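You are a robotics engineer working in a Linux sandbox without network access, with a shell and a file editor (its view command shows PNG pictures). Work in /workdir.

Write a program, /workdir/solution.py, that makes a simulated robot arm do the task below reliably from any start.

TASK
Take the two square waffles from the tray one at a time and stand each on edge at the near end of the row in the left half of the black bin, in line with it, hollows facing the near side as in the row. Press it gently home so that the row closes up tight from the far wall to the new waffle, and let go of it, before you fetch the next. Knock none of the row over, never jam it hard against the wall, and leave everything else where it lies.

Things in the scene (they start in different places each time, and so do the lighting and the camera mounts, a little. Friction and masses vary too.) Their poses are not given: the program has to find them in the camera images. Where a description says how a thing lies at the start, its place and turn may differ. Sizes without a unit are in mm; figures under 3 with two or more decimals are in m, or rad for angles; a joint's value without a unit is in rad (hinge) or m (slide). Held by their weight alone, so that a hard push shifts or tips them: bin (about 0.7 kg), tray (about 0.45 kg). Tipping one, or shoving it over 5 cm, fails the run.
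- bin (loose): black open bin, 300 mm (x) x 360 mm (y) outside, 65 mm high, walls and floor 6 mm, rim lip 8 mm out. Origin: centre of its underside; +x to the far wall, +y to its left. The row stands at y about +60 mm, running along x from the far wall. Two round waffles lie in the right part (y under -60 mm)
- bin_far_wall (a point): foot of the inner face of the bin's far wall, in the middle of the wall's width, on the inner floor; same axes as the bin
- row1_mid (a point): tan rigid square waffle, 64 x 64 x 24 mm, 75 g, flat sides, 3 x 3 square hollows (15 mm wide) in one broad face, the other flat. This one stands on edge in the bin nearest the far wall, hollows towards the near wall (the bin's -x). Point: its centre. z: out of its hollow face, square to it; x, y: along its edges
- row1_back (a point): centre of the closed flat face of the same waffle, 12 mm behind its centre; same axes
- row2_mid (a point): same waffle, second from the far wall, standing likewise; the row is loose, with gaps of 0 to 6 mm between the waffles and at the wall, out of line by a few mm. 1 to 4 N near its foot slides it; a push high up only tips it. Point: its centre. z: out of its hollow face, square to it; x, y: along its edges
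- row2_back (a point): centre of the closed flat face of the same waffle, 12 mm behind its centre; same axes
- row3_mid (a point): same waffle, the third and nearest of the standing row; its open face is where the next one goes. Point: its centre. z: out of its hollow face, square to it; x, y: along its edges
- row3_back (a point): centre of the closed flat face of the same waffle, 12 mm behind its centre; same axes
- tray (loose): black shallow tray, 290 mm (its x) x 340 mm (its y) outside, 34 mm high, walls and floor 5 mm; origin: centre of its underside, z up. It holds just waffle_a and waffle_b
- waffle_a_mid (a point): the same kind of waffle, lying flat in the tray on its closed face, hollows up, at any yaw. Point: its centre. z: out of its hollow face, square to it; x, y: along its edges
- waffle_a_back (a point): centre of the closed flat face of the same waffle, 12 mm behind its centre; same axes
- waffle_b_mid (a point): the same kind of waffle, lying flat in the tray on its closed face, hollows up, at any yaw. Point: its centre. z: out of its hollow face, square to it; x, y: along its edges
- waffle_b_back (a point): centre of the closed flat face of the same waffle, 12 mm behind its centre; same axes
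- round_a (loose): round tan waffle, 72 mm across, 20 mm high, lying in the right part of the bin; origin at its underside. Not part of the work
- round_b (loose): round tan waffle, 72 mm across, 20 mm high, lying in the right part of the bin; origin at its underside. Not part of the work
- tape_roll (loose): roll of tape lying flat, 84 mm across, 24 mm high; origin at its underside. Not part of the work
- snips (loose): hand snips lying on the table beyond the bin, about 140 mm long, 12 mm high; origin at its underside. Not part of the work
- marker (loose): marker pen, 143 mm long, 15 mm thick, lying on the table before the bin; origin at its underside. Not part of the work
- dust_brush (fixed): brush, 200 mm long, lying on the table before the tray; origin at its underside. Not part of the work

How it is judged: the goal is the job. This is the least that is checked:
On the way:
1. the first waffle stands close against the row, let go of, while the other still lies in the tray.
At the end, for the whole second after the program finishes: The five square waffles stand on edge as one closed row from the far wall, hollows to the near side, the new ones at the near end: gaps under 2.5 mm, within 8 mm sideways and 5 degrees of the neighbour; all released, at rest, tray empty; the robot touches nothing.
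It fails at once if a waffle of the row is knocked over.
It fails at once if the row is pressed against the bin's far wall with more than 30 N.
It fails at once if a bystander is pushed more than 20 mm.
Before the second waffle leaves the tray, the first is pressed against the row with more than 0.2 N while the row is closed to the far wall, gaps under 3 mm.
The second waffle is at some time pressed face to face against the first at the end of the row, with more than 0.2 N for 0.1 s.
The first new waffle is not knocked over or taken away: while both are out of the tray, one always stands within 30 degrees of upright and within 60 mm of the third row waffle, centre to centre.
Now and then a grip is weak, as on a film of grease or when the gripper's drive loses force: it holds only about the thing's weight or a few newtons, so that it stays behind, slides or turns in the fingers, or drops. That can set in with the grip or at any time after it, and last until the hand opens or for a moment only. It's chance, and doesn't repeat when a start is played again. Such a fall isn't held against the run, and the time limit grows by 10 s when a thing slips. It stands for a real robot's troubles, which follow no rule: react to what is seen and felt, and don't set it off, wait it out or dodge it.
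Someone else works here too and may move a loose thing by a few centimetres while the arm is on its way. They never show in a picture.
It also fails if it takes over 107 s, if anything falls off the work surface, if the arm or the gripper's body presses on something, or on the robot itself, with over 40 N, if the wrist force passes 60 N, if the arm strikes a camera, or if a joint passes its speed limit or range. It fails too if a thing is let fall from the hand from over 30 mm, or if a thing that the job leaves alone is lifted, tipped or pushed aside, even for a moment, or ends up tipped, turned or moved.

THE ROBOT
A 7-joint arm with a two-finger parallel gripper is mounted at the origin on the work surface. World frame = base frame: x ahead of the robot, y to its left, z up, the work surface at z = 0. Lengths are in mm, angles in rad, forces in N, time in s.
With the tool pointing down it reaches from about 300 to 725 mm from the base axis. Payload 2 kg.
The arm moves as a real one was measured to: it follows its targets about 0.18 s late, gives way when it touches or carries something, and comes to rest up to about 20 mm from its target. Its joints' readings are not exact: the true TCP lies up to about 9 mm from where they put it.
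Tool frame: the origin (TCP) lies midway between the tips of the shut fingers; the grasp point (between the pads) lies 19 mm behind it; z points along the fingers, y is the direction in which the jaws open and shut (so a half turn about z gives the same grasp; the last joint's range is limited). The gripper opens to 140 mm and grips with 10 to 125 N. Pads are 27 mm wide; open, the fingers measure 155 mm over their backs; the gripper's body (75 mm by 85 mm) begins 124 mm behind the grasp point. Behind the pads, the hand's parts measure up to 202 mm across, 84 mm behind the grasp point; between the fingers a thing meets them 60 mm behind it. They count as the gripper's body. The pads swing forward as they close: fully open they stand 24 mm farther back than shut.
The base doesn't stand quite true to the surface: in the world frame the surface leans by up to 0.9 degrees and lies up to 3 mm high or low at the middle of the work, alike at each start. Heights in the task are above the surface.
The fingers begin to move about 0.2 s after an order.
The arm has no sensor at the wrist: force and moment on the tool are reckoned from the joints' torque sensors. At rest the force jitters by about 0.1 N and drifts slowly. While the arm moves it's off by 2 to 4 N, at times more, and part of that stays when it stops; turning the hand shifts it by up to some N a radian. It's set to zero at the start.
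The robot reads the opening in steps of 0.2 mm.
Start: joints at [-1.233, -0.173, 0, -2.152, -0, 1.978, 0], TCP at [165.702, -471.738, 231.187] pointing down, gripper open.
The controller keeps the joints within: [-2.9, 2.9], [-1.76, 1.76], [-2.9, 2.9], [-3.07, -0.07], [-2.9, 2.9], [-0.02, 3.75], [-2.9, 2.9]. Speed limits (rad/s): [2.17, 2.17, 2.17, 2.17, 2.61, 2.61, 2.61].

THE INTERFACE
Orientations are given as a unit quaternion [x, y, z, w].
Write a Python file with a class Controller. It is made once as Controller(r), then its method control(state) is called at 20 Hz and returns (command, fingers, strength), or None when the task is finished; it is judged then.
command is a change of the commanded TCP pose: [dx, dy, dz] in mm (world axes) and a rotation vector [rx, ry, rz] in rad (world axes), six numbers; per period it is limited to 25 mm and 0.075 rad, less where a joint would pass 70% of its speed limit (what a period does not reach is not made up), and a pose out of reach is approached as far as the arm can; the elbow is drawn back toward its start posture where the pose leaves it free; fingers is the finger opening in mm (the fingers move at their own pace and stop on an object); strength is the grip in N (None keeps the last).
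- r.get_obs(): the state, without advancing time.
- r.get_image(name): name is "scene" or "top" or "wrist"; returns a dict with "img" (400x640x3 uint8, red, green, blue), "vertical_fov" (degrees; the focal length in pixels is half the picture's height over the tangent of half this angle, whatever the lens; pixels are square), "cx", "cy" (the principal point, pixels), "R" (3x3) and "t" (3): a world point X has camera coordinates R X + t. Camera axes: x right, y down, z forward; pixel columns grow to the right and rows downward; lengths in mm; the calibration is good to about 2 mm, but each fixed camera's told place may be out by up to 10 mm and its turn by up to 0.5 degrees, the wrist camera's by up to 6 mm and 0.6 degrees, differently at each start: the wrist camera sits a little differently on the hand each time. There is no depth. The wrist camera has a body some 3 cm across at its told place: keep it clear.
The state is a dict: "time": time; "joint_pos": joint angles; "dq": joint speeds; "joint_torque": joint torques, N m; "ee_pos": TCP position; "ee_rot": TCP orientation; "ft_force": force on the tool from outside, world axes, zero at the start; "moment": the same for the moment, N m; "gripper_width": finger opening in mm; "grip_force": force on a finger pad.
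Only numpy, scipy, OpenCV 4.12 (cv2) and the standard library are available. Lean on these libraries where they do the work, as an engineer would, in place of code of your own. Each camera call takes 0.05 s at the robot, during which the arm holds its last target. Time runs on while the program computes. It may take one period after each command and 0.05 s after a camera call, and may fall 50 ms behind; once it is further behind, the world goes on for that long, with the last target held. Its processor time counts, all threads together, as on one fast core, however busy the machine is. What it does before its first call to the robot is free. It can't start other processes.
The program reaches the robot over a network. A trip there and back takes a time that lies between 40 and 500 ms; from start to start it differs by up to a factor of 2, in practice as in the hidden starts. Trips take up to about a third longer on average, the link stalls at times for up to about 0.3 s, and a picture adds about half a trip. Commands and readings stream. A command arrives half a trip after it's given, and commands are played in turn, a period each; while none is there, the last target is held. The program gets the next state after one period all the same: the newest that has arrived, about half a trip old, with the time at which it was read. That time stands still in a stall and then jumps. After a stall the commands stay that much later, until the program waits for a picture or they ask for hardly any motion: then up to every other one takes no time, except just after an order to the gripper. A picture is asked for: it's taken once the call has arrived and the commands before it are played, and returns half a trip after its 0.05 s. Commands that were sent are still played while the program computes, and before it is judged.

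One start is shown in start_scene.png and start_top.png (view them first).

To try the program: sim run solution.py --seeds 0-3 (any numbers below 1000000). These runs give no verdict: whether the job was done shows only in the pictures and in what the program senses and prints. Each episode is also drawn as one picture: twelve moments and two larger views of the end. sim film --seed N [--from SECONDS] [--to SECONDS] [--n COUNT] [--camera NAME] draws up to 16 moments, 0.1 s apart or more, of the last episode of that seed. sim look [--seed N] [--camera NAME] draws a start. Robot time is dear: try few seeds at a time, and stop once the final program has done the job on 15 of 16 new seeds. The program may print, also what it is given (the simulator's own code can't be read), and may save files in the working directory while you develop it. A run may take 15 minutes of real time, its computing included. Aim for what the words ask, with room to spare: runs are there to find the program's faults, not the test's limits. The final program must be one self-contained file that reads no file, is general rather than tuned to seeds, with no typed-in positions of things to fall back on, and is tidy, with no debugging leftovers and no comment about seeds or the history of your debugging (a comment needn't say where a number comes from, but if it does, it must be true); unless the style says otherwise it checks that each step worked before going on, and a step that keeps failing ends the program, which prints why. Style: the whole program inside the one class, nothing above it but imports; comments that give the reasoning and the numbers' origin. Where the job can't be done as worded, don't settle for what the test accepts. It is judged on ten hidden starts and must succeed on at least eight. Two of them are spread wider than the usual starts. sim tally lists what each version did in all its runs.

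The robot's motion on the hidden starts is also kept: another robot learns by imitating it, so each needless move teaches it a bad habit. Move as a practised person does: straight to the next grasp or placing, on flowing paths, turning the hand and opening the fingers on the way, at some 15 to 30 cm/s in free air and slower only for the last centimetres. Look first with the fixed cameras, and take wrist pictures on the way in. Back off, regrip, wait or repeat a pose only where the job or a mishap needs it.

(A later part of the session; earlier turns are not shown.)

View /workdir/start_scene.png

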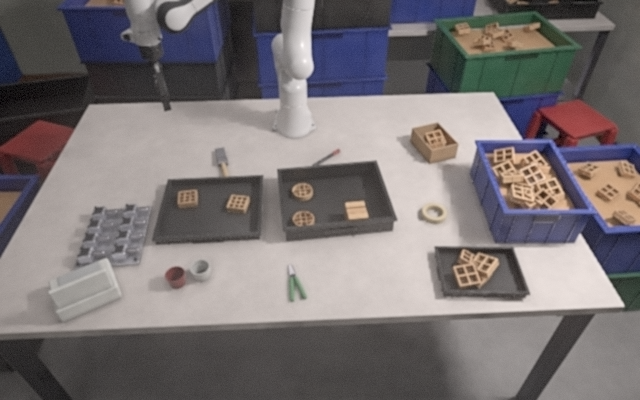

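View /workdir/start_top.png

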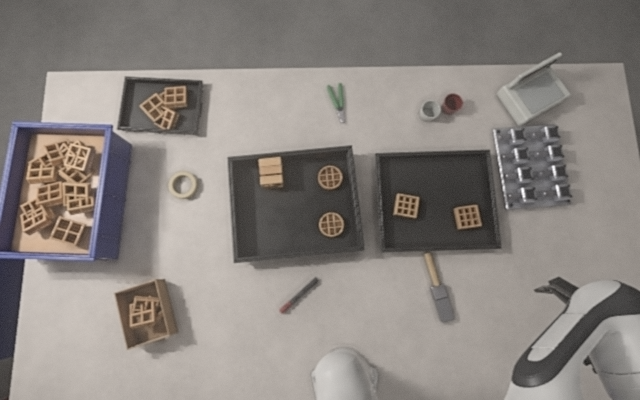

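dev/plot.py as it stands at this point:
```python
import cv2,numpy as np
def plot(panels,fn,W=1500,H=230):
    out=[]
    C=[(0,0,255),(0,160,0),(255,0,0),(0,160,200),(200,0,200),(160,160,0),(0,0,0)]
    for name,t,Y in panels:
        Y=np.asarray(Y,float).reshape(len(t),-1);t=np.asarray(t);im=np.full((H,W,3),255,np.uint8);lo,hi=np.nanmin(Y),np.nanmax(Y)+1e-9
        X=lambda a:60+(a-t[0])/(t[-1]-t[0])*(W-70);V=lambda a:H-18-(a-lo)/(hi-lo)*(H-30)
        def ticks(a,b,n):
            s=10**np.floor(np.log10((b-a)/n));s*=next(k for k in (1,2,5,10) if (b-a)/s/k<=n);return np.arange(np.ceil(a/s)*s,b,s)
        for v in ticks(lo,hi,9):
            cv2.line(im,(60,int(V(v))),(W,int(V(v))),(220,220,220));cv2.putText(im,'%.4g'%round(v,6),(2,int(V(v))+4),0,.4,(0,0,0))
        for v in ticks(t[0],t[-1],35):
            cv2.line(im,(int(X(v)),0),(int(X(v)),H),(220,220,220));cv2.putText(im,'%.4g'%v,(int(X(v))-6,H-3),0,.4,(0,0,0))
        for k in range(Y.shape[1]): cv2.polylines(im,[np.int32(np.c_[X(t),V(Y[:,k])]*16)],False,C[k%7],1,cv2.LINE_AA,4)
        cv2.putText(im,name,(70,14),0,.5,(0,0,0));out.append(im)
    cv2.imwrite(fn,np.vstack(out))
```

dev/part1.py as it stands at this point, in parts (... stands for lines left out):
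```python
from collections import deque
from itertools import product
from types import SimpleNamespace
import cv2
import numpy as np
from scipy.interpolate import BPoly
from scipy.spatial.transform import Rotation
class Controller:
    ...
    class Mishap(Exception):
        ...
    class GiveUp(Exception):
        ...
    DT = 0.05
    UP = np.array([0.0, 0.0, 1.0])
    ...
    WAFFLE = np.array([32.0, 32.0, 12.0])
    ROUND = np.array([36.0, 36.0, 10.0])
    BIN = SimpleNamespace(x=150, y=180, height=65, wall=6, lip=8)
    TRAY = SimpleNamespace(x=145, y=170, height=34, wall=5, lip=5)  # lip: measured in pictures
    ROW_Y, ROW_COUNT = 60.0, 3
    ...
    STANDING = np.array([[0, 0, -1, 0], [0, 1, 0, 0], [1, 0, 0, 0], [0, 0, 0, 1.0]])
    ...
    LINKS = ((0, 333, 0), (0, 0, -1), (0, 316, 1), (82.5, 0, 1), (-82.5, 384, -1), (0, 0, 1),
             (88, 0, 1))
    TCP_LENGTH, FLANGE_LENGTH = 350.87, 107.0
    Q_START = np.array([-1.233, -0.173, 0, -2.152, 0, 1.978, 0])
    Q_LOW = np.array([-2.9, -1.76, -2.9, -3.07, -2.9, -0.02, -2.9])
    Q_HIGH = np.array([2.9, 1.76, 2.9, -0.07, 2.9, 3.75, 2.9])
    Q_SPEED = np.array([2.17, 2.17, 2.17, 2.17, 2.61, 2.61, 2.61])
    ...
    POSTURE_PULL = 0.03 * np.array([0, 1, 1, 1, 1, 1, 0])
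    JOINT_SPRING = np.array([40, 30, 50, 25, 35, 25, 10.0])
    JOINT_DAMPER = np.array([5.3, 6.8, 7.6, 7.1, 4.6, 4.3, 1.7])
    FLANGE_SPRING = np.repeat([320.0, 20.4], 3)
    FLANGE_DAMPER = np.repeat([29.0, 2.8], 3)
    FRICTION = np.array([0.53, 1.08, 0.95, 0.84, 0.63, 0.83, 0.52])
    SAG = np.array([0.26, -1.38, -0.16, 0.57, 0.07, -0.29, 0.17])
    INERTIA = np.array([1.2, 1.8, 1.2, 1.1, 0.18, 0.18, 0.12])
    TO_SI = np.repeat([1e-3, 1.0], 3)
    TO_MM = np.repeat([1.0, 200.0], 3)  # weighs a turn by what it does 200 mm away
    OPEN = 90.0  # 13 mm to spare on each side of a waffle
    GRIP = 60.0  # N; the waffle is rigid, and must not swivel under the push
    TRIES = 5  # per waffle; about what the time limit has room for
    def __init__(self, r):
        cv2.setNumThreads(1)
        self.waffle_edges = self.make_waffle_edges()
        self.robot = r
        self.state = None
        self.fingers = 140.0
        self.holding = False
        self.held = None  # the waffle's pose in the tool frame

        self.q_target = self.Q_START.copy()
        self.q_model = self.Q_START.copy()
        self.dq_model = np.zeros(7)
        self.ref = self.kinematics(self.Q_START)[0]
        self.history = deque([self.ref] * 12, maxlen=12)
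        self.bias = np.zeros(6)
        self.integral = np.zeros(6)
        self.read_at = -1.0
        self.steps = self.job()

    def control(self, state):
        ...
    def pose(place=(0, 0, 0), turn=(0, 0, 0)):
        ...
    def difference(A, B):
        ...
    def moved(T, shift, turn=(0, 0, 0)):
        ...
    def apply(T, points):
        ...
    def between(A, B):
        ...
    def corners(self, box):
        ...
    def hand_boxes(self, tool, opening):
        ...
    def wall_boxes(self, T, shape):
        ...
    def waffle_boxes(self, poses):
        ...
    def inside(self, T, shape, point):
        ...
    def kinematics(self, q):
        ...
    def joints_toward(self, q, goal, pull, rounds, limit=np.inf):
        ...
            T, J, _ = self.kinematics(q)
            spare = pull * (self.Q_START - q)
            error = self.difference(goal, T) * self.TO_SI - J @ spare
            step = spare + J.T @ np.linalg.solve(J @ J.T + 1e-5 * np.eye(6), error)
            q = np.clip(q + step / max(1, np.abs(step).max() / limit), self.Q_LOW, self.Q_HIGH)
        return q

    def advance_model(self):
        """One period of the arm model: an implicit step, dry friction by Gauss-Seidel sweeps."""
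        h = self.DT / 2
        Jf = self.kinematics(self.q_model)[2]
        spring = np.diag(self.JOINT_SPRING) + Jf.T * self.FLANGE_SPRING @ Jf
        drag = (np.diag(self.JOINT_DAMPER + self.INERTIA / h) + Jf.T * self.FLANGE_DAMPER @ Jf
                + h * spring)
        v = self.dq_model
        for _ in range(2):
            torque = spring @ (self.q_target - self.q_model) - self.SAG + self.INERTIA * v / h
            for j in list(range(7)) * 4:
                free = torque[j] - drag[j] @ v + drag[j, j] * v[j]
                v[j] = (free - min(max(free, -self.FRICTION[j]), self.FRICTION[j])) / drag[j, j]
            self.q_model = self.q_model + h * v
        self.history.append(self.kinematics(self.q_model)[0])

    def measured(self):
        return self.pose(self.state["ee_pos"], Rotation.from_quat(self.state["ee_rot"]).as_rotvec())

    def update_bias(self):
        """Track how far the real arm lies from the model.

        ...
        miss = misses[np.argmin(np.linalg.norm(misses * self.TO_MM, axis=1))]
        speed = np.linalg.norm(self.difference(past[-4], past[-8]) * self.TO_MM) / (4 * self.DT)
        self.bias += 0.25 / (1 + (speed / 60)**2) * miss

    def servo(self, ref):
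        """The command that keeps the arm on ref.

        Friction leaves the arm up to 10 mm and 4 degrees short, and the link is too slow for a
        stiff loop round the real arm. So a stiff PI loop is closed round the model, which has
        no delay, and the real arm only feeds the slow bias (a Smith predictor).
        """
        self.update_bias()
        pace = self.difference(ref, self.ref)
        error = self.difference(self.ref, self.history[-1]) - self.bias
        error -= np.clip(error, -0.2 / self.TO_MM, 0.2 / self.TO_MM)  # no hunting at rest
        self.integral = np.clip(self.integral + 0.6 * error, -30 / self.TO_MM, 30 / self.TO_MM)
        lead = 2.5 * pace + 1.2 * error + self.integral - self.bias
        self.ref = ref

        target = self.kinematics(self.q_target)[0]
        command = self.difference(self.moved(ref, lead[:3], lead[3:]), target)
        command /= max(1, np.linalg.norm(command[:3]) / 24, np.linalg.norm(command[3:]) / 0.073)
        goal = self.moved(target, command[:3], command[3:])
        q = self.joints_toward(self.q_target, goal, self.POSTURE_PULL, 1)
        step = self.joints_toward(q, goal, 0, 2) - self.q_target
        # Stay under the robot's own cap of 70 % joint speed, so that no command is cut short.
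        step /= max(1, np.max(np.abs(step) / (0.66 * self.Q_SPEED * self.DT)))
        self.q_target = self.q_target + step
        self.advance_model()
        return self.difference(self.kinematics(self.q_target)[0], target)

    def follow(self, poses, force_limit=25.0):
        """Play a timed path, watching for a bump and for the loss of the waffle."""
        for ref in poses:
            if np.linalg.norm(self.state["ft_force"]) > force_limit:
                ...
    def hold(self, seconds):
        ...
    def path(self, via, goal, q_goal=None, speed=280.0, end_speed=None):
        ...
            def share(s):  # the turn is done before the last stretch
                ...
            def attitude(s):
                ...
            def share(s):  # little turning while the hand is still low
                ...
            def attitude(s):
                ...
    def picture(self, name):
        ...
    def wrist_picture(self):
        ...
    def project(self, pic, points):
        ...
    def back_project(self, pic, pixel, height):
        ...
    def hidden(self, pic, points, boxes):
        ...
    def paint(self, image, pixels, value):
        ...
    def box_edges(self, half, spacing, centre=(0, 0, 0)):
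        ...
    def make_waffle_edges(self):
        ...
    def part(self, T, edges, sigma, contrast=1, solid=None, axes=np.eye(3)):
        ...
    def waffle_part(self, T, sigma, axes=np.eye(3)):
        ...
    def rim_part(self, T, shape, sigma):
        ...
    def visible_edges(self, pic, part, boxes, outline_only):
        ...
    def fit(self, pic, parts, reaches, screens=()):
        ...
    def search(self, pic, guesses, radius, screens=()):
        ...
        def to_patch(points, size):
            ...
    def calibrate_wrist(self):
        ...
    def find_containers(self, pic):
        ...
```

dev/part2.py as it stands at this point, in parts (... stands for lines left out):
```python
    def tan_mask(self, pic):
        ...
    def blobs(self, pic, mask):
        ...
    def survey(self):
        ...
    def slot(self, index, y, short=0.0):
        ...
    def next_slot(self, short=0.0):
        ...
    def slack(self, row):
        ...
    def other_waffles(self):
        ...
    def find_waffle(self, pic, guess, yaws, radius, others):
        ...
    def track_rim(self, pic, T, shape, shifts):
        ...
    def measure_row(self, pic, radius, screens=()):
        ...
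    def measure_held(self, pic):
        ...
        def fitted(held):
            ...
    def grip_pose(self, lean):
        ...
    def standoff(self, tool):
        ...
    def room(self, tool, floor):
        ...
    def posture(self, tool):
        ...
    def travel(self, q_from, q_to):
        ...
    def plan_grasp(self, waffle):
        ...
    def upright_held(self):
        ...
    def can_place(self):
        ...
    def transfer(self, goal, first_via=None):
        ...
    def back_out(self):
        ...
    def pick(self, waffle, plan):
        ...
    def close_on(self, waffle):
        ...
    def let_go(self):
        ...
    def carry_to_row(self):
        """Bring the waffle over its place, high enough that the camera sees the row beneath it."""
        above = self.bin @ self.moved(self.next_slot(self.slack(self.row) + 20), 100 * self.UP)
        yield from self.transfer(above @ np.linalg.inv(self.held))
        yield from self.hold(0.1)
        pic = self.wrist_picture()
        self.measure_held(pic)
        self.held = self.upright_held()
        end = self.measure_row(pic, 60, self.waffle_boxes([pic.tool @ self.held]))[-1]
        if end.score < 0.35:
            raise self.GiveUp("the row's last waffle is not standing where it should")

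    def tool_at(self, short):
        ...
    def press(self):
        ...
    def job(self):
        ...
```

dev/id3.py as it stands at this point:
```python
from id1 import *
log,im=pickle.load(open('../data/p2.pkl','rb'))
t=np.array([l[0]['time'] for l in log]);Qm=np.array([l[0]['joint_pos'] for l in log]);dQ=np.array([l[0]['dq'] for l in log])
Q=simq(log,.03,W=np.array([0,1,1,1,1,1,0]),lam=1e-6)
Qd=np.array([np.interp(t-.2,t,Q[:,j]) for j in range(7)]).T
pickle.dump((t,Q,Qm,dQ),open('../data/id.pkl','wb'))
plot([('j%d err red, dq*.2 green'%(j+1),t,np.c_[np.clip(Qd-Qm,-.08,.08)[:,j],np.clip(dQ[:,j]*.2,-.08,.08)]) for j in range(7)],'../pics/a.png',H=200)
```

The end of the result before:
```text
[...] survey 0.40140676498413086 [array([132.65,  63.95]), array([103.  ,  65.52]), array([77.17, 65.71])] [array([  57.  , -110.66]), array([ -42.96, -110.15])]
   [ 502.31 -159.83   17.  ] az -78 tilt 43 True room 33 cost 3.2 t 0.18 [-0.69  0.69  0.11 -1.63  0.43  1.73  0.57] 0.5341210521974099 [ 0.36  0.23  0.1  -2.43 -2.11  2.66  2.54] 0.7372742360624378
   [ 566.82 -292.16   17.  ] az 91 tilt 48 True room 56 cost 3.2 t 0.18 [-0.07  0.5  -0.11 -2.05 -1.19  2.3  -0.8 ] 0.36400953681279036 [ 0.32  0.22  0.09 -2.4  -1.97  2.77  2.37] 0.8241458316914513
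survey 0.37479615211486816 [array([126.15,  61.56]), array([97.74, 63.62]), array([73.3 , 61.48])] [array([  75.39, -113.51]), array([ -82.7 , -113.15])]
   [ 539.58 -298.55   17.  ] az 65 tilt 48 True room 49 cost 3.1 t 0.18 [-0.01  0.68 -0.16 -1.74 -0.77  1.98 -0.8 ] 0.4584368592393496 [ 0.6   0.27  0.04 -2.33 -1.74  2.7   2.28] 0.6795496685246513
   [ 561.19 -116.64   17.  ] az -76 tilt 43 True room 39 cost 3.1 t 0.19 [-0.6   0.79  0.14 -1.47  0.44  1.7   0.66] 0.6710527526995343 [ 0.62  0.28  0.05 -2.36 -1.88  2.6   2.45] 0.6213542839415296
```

```bash
cd /workdir/dev; cat > mk.sh <<'E'
cd /workdir/dev; cat part1.py part2.py > ../solution.py; cat ../solution.py devwrap.py > try.py
E
cat > show.py <<'E'
import pickle,glob,sys,os
from plot import *
exec(open('/workdir/solution.py').read())
np.set_printoptions(precision=2,suppress=True,linewidth=160)
c=Controller(None)
def load(n): 
    return pickle.load(open(sorted(glob.glob('/workdir/data/run_*%s*'%n),key=os.path.getmtime)[-1],'rb'))
def meas(st): c.state=st;return c.measured()
def curves(L,t0=0,t1=999):
    K=[k for k in L['ticks'] if t0<=k['st']['time']<=t1];t=np.array([k['st']['time'] for k in K]);g=lambda n:np.array([k['st'][n] for k in K])
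    M=[meas(k['st']) for k in K];e=np.array([c.difference(M[i],K[max(0,i-6)]['ref']) for i in range(len(K))])
    b=np.array([k['bias'] for k in K])
    P=[('pos',t,g('ee_pos')-(0 if t1==999 else g('ee_pos')[-1])),('err',t,np.clip(e[:,:3],-8,8)),('rot err',t,np.clip(np.degrees(e[:,3:]),-3,3)),('bias',t,b[:,:3]),('F',t,g('ft_force')),('w,grip',t,np.c_[g('gripper_width'),g('grip_force')])]
    if t1==999:P+=[('q',t,g('joint_pos')),('speed,cpu ms',t,np.c_[np.r_[0,np.linalg.norm(np.diff(g('ee_pos'),axis=0),axis=1)/np.maximum(np.diff(t),.02)],[k['cpu']*1000 for k in K]])]
    plot(P,'/workdir/pics/a.png',H=190)
def shots(L,sel=None,z=1.5,crop=(slice(20,400),slice(120,560)),cols=3):
    out=[]
    for i,(n,t,d) in enumerate(L['shots']):
        if (sel and i not in sel) or (not sel and i<2):continue
        im=cv2.resize(d['img'][crop],None,fx=z,fy=z,interpolation=cv2.INTER_CUBIC)[...,::-1].copy();y=14
        for j,cam,scr,parts in L['fits']:
            if j!=i:continue
            pic=SimpleNamespace(camera=cam,focal=200/np.tan(np.radians(d['vertical_fov']/2)),centre=np.array([d['cx'],d['cy']]))
            parts=[SimpleNamespace(**p) for p in parts]
            for p in parts:
                e=c.visible_edges(pic,p,scr+[(q.T,q.solid) for q in parts if q is not p and q.solid is not None],n!='wrist')
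                for u in c.project(pic,c.apply(p.T,e[0])): cv2.circle(im,tuple(np.int32(np.clip((u+.5-[crop[1].start,crop[0].start])*z-.5,-999,3000)*16)),12,(0,255,0) if p.solid is not None else (255,0,255),-1,cv2.LINE_AA,4)
            y+=14;cv2.putText(im,' '.join('%.2f/%d'%(p.score,p.seen) for p in parts),(2,y),0,.45,(0,255,255))
        cv2.putText(im,'%d %s %.1f'%(i,n,t),(2,14),0,.5,(0,0,255));out.append(im)
    while len(out)%cols:out.append(out[0]*0)
    cv2.imwrite('/workdir/pics/b.png',np.vstack([np.hstack(out[i:i+cols]) for i in range(0,len(out),cols)]))
if __name__=='__main__':
    L=load(sys.argv[1] if len(sys.argv)>1 else '');curves(L,*map(float,sys.argv[2:4]));shots(L,z=1.3)
E
sh mk.sh; cd ..; sim run dev/try.py --seeds 0; cd dev; python show.py
```

View /workdir/pics/a.png

View /workdir/pics/b.png

```text
seed 0: ran (10.73 s, 0.19 s of it while the program computed)
  peaks (forces smoothed over 0.04 s; joint_speed as a share of its limit): {'wrist_N': 4.83, 'joint_speed': 0.67}
  printed:
    Stopped: the row's last waffle is not standing where it should
    log 19057_4226
seed 0 drawn, picture: /workdir/pics/film_9_0.png
1 run
```

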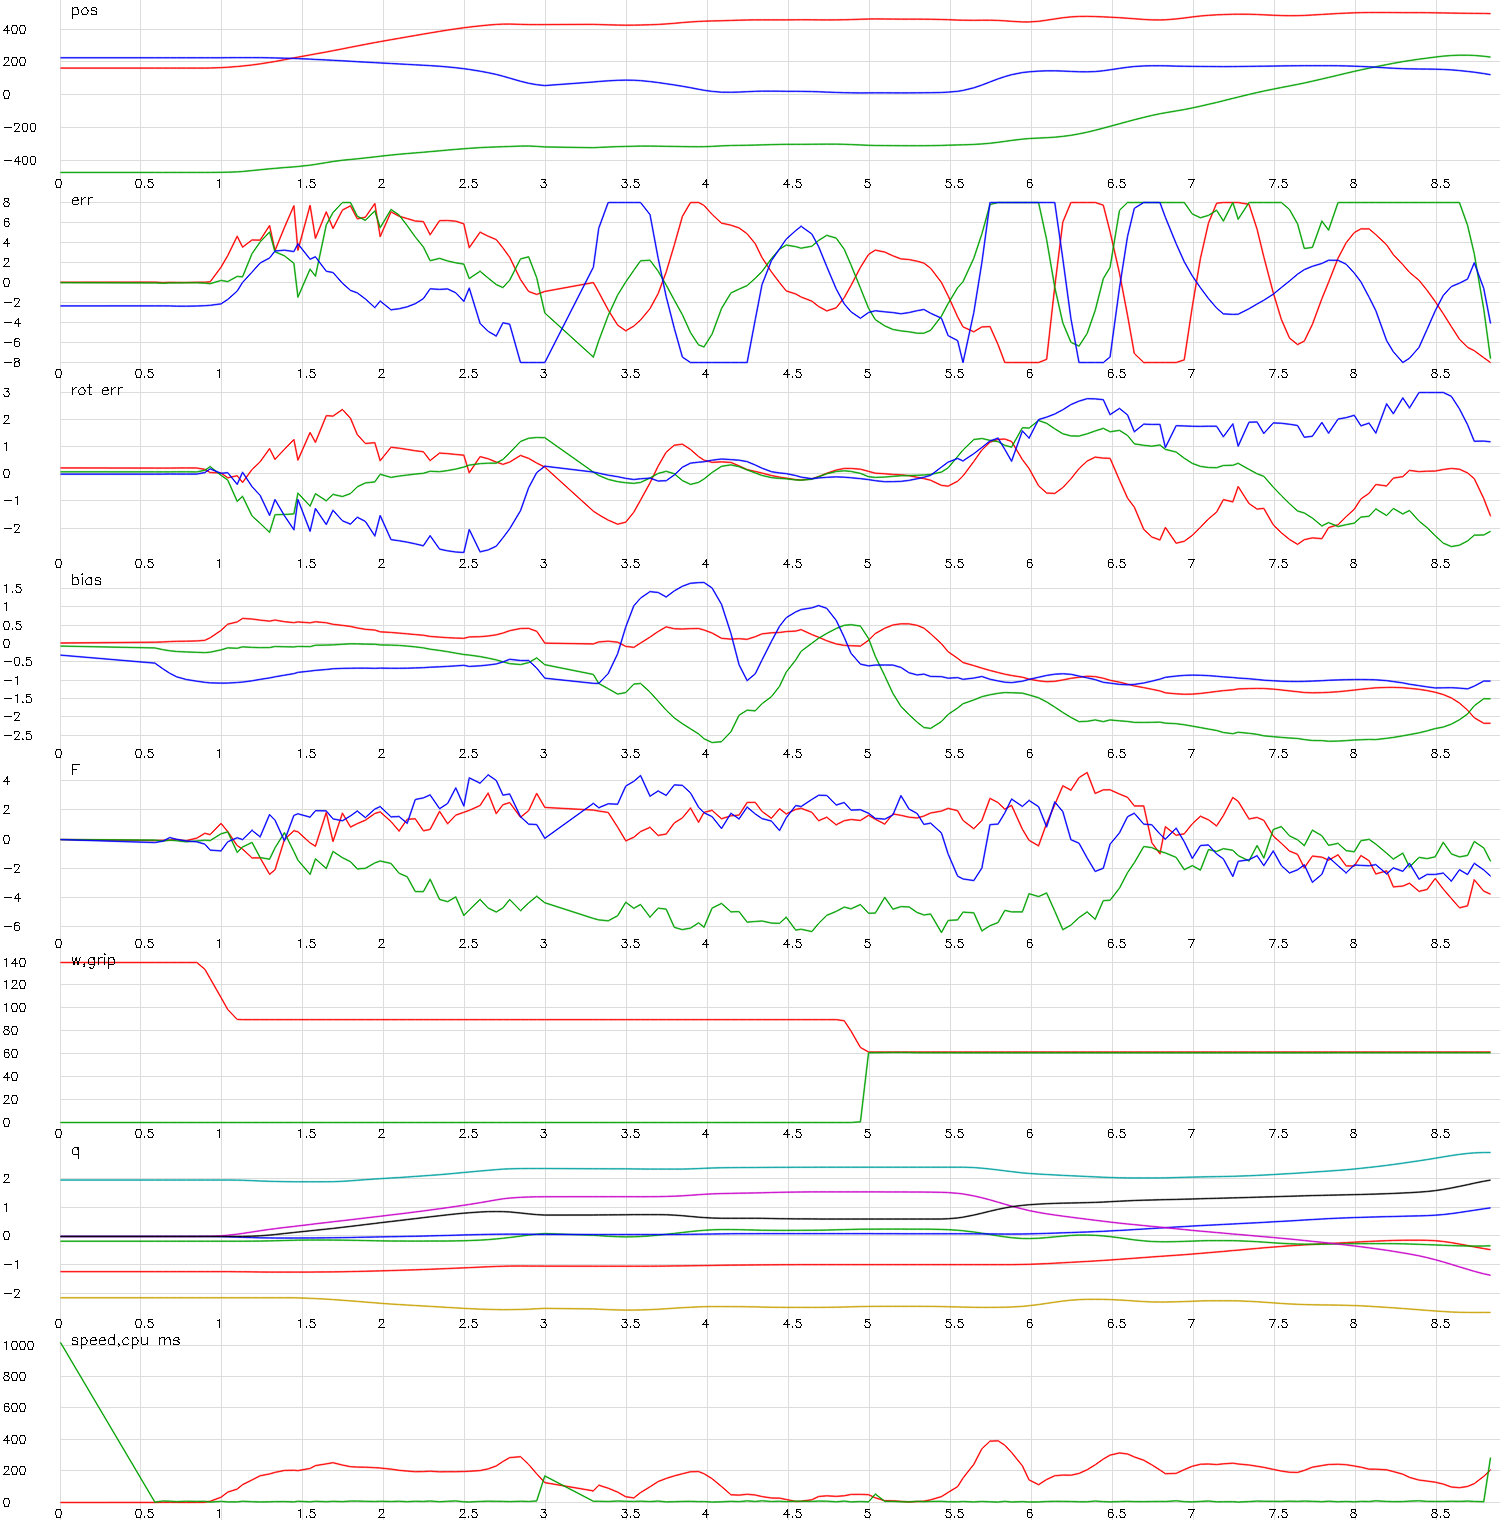

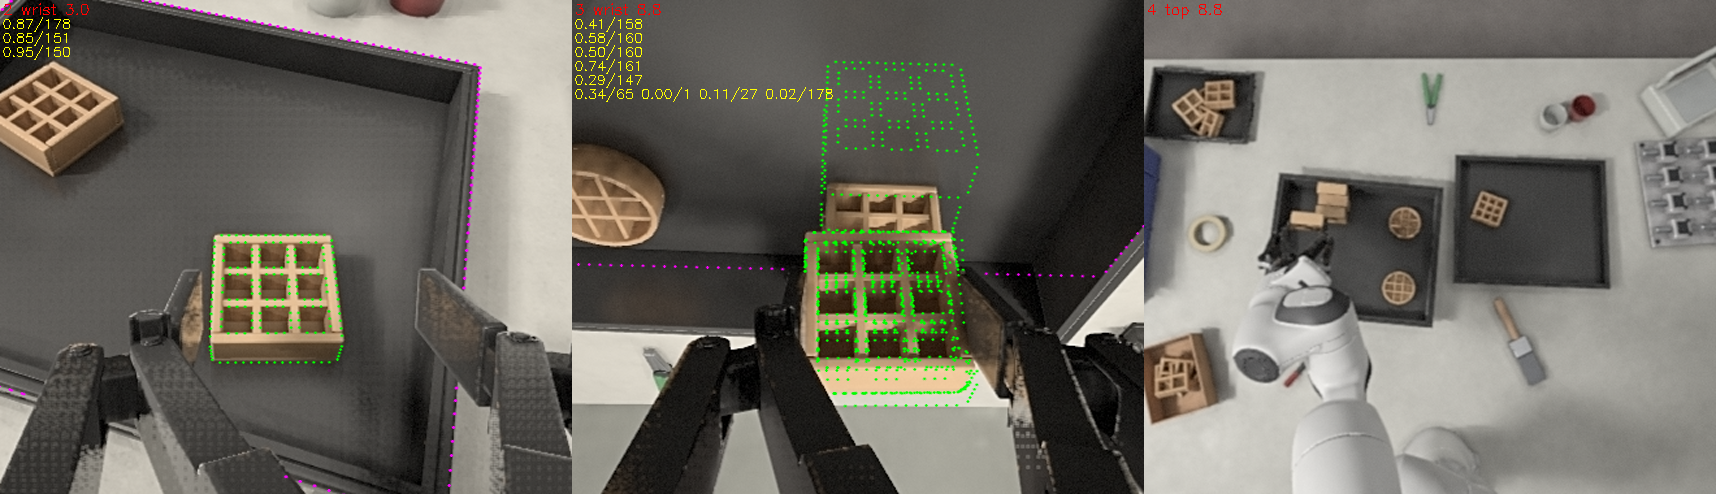

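```bash
cd /workdir/dev; python - <<'E'
s=open('part1.py').read()
def rep(a,b):
    global s
    assert a in s,a
    s=s.replace(a,b)
a=s.index('    def advance_model');b=s.index('    def measured')
s=s[:a]+'''    def impedance(self, flange_jacobian):
        """The arm's joint-space spring and damper matrices."""
        J = flange_jacobian
        return (np.diag(self.JOINT_SPRING) + J.T * self.FLANGE_SPRING @ J,
                np.diag(self.JOINT_DAMPER) + J.T * self.FLANGE_DAMPER @ J)

    def advance_model(self):
        """One period of the arm model: implicit steps, dry friction by Gauss-Seidel sweeps."""
        h = self.DT / 2
        spring, damper = self.impedance(self.kinematics(self.q_model)[2])
        drag = damper + np.diag(self.INERTIA / h) + h * spring
        v = self.dq_model
        for _ in range(2):
            torque = spring @ (self.q_target - self.q_model) - self.SAG + self.INERTIA * v / h
            for j in list(range(7)) * 4:
                free = torque[j] - drag[j] @ v + drag[j, j] * v[j]
                v[j] = (free - min(max(free, -self.FRICTION[j]), self.FRICTION[j])) / drag[j, j]
            self.q_model = self.q_model + h * v
        self.history.append(self.kinematics(self.q_model)[0])

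'''+s[b:]
a=s.index('        Friction leaves the arm');b=s.index('        command /= max')
s=s[:a]+'''        Friction leaves the arm up to 10 mm and 4 degrees short, and the link is too slow for a
        stiff loop round the real arm. So the loop is closed round the model, which has no
        delay, and the real arm only feeds the slow bias (a Smith predictor). The target is put
        where the springs give the torque that the wanted joint speeds take.
        """
        self.update_bias()
        G=self.G
        T, J, flange = self.kinematics(self.q_model)
        spring, damper = self.impedance(flange)
        inverse = J.T @ np.linalg.inv(J @ J.T + 3e-4 * np.eye(6))
        error = self.difference(self.ref, T) - self.bias
        error -= np.clip(error, -0.2 / self.TO_MM, 0.2 / self.TO_MM)  # no hunting at rest
        twist = (self.difference(ref, self.ref) / self.DT + G[0] * error) * self.TO_SI
        speeds = self.dq_model + inverse @ (twist - J @ self.dq_model)
        self.rub += G[1] * (np.tanh(speeds / G[2]) * self.FRICTION - self.rub)
        self.integral = G[5] * self.integral + G[3] * np.clip(error, -2 / self.TO_MM, 2 / self.TO_MM)
        torque = (self.INERTIA * (speeds - self.dq_model) / G[4] + damper @ speeds + self.rub + self.SAG)
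        wanted = self.q_model + speeds * self.DT * G[6] + np.linalg.solve(spring, torque)
        self.ref = ref

        target = self.kinematics(self.q_target)[0]
        command = self.difference(self.kinematics(wanted)[0], target) + self.integral
'''+s[b:]
rep('        self.integral = np.zeros(6)\n','        self.integral = np.zeros(6)\n        self.rub = np.zeros(7)\n')
rep('    OPEN = 90','    G = [6, .5, .02, .2, .08, .97, .75]\n    OPEN = 90')
open('part1.py','w').write(s)
s=open('part2.py').read()
rep("self.moved(self.next_slot(self.slack(self.row) + 20), 100 * self.UP)","self.moved(self.next_slot(self.slack(self.row) + 15), (0, -35, 135))")
open('part2.py','w').write(s)
E
cat > off.py <<'E'
import pickle,glob,time,sys
from plot import *
exec(open('part1.py').read()+open('part2.py').read())
np.set_printoptions(precision=2,suppress=True,linewidth=180)
def episode(seed,G=None,binpose=None,wpose=None):
    rng=np.random.default_rng(seed)
    c=Controller(None);p=Controller(None)
    if G is not None:c.G=G
    p.FRICTION=p.FRICTION*rng.uniform(.8,1.2,7);p.SAG=p.SAG+rng.normal(0,.1,7);p.INERTIA=p.INERTIA*rng.uniform(.6,1.5);p.JOINT_DAMPER=p.JOINT_DAMPER*rng.uniform(.85,1.15);p.FLANGE_SPRING=p.FLANGE_SPRING*rng.uniform(.85,1.25)
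    n=rng.integers(3,8)
    bx,by,bz=binpose or (rng.uniform(455,560),rng.uniform(120,260),rng.uniform(-8,8))
    c.bin=c.pose((bx,by,0),(0,0,np.radians(bz)));c.tray=c.pose((550,by-420,0))
    c.row=[c.slot(i,60,3*i+3) for i in range(3+seed%2)];c.rounds=[];c.waiting=[];c.mount=c.pose((-69,20,-224))
    W=c.tray@c.pose((rng.uniform(-70,70),rng.uniform(-100,100),17),(0,0,rng.uniform(0,2)))
    ph=[0]
    def job():
        plan=c.plan_grasp(W);tool=W@plan.tool
        yield from c.transfer(c.moved(c.standoff(tool),rng.normal(0,7,3)));yield from c.hold(.1)
        via = tool[:3, 3] + 0.6 * (c.standoff(tool) - tool)[:3, 3]
        yield from c.follow(c.path([via], tool, speed=160, end_speed=60));ph[0]=1
        yield from c.hold(.55);ph[0]=0
        c.held=c.between(tool,W);c.held=c.upright_held()
        yield from c.transfer(c.bin@c.moved(c.next_slot(25),(0,-35,135))@np.linalg.inv(c.held));yield from c.hold(.1)
        start=c.tool_at(18)
        yield from c.follow(c.path([start[:3,3]+[-12,0,30]],start,speed=200,end_speed=60));ph[0]=2
        yield from c.hold(.2)
        yield from c.follow(c.path([],c.tool_at(0),speed=15));yield from c.hold(.6);ph[0]=0
        yield from c.transfer(c.standoff(tool),c.back_out());yield from c.hold(.2)
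    c.steps=job();Q=deque([p.history[-1]]*n,maxlen=n);L=[]
    for k in range(900):
        T=Q[0];out=c.control(dict(time=k*.05,ee_pos=T[:3,3],ee_rot=Rotation.from_matrix(T[:3,:3]).as_quat(),ft_force=np.zeros(3),gripper_width=64))
        if out is None:break
        goal=p.moved(p.kinematics(p.q_target)[0],out[0][:3],out[0][3:])
        p.q_target=p.joints_toward(p.joints_toward(p.q_target,goal,p.POSTURE_PULL*.9,1),goal,0,2);p.advance_model();Q.append(p.history[-1])
        L.append(np.r_[ph[0],c.difference(p.history[-1],c.ref),out[0],p.q_model,np.linalg.svd(p.kinematics(p.q_model)[1])[1][-1],p.history[-1][:3,3]])
    return np.array(L)
def cost(L):
    e=L[:,1:7]*Controller.TO_MM/np.r_[1,1,1,2,2,2];s=L[:,0]>0
    return np.array([np.sqrt((e[s]**2).sum(1).mean()),np.sqrt((e[~s]**2).sum(1).mean()),np.sqrt((np.diff(L[:,7:10],axis=0)**2).sum(1).mean()),np.sqrt((np.diff(L[:,21:24],3,axis=0)**2).sum(1).mean())*10])
def ev(G): return np.mean([cost(episode(s,G)) for s in range(6)],0)
if __name__=='__main__':
    for s in range(12):
        L=episode(s);print(s,cost(L),'sv %.3f'%L[:,20].min(),'T',len(L)/20,L[L[:,0]==2][-1,13:20],'margin',np.minimum(L[:,13:20]-Controller.Q_LOW,Controller.Q_HIGH-L[:,13:20]).min().round(2))
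    L=episode(int(sys.argv[1]));t=np.arange(len(L))*.05
    plot([('e',t,L[:,1:4]),('er',t,L[:,4:7]*57),('cmd',t,L[:,7:10]),('q',t,L[:,13:20]),('sv',t,L[:,20]),('v',t[1:],np.linalg.norm(np.diff(L[:,21:24],axis=0),axis=1)*20)],'../pics/a.png')
E
time python off.py 1
```

View /workdir/pics/a.png

```text
Traceback (most recent call last):
  File "/workdir/dev/off.py", line 43, in <module>
    L=episode(s);print(s,cost(L),'sv %.3f'%L[:,20].min(),'T',len(L)/20,L[L[:,0]==2][-1,13:20],'margin',np.minimum(L[:,13:20]-Controller.Q_LOW,Controller.Q_HIGH-L[:,13:20]).min().round(2))
  File "/workdir/dev/off.py", line 29, in episode
    c.steps=job();Q=deque([p.history[-1]]*n,maxlen=n);L=[]
                    ~~~~~^^^^^^^^^^^^^^^^^^^^^^^^^^^^
TypeError: an integer is required

real	0m1.850s
user	0m1.851s
sys	0m0.306s
```

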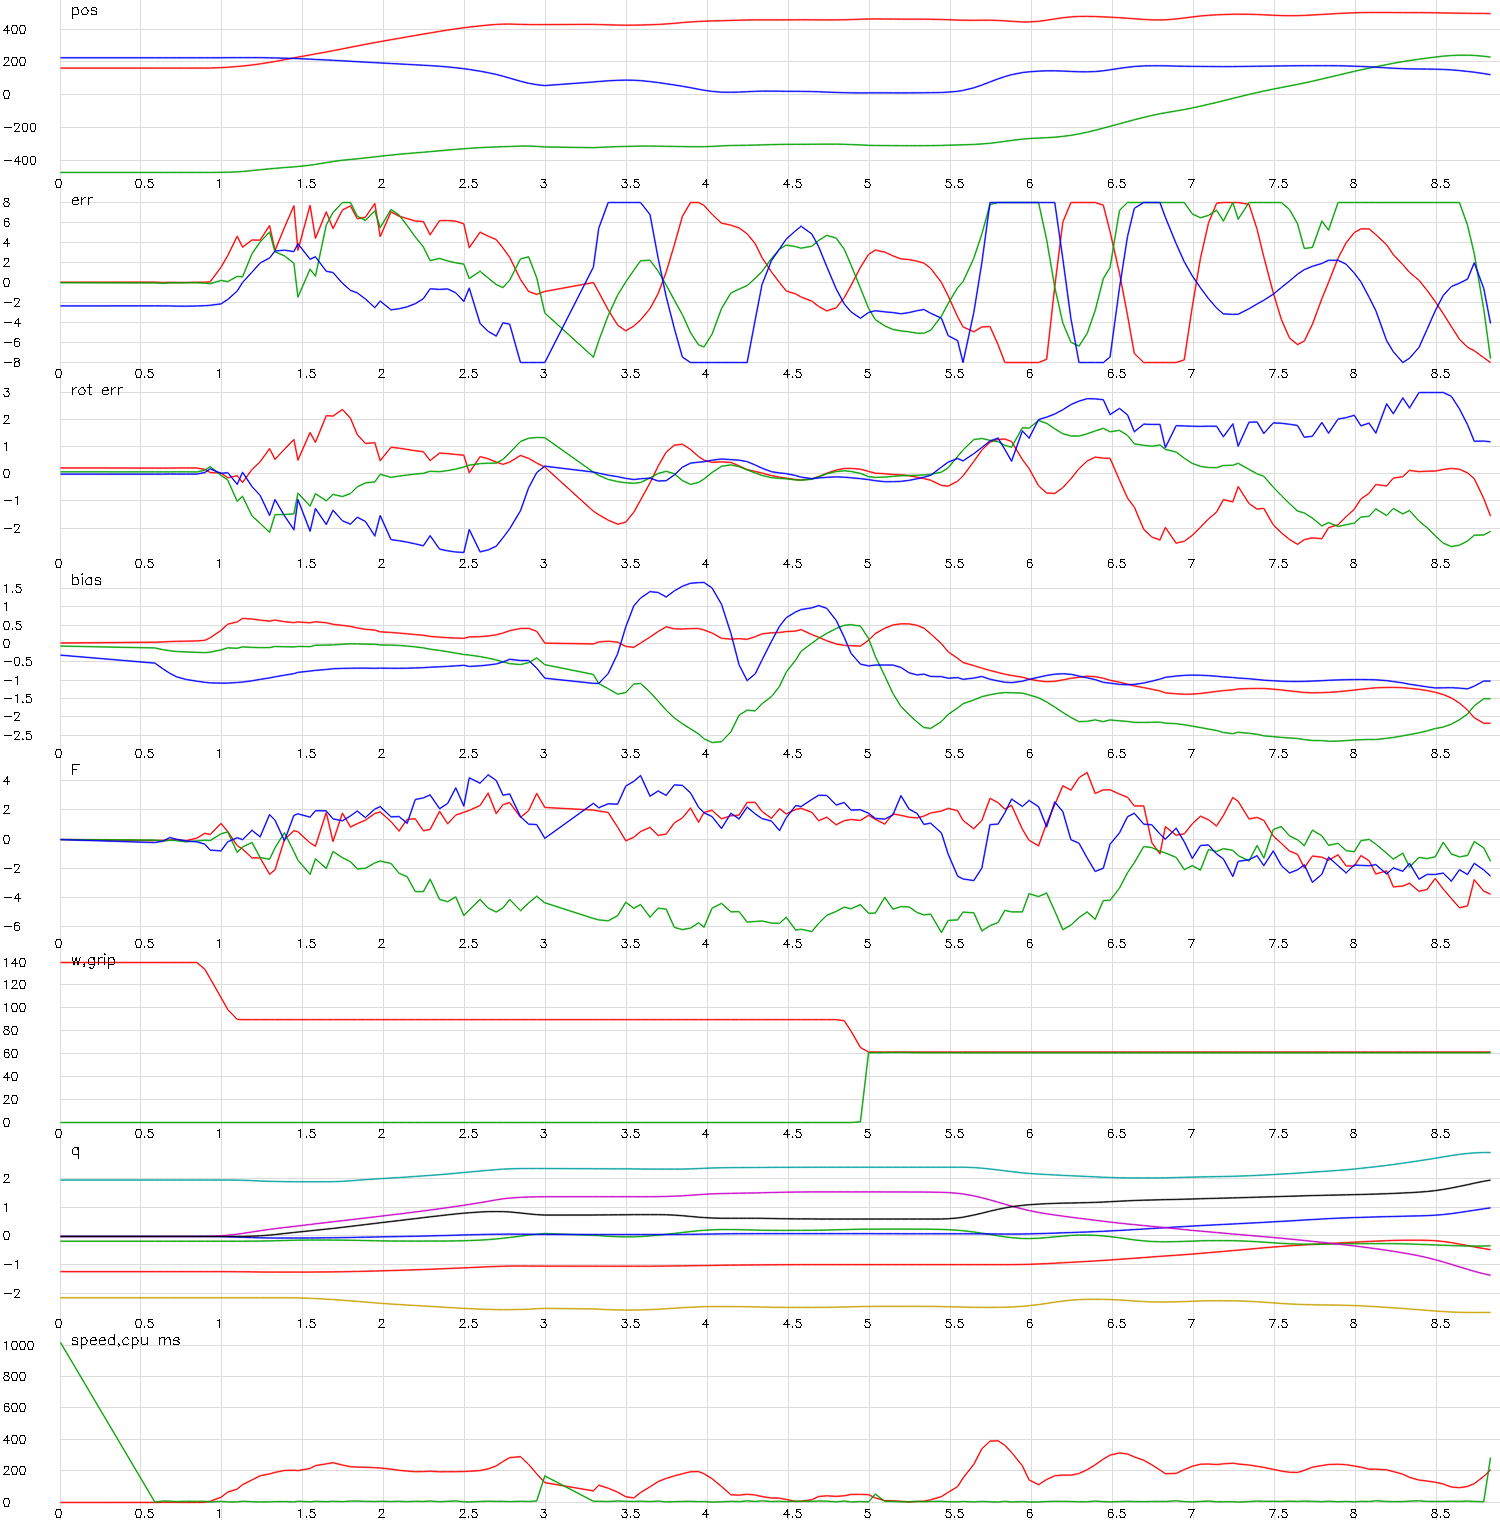

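```bash
cd /workdir/dev; sed -i 's/n=rng.integers(3,8)/n=int(rng.integers(3,8))/' off.py; export OPENBLAS_NUM_THREADS=1; time python off.py 1
```

View /workdir/pics/a.png

```text
0 [3.13 6.98 2.78 5.38] sv 0.063 T 15.0 [ 0.18  0.22  0.33 -2.43 -1.87  2.65  2.35] margin 0.37
1 [  1.64 196.48   6.89  12.35] sv 0.050 T 15.9 [-1.31 -0.71  1.88 -2.81 -0.3   3.7   1.11] margin 0.01
2 [0.92 7.3  2.82 5.89] sv 0.069 T 15.35 [ 0.23  0.19  0.22 -2.49 -2.23  2.64  2.6 ] margin 0.29
3 [1.95 7.17 2.61 4.38] sv 0.062 T 15.75 [ 0.12  0.24  0.34 -2.4  -1.9   2.66  2.34] margin 0.42
4 [2.79 6.56 2.57 4.48] sv 0.059 T 16.05 [ 0.26  0.19  0.28 -2.45 -2.07  2.73  2.42] margin 0.35
5 [2.35 7.83 2.78 4.85] sv 0.061 T 15.45 [ 0.24  0.18  0.15 -2.49 -2.4   2.7   2.69] margin 0.2
6 [1.84 7.61 2.48 4.4 ] sv 0.077 T 15.5 [ 0.12  0.31  0.33 -2.33 -2.25  2.67  2.5 ] margin 0.39
7 [1.36 4.45 2.44 5.06] sv 0.109 T 15.05 [ 0.5   0.31  0.14 -2.28 -1.71  2.64  2.27] margin 0.56
8 [1.89 4.53 2.92 4.42] sv 0.081 T 15.55 [ 0.35  0.27  0.16 -2.36 -2.3   2.71  2.58] margin 0.29
9 [3.42 6.83 4.06 5.32] sv 0.039 T 15.35 [ 0.51  0.22  0.15 -2.46 -1.95  2.56  2.52] margin 0.37
10 [1.73 4.37 2.4  3.49] sv 0.103 T 16.3 [ 0.47  0.25  0.18 -2.37 -1.76  2.63  2.33] margin 0.44
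11 [ 1.25 13.95  2.64  5.53] sv 0.054 T 15.7 [ 0.1   0.26  0.38 -2.4  -2.37  2.69  2.57] margin 0.31

real	0m50.710s
user	0m49.833s
sys	0m0.201s
```

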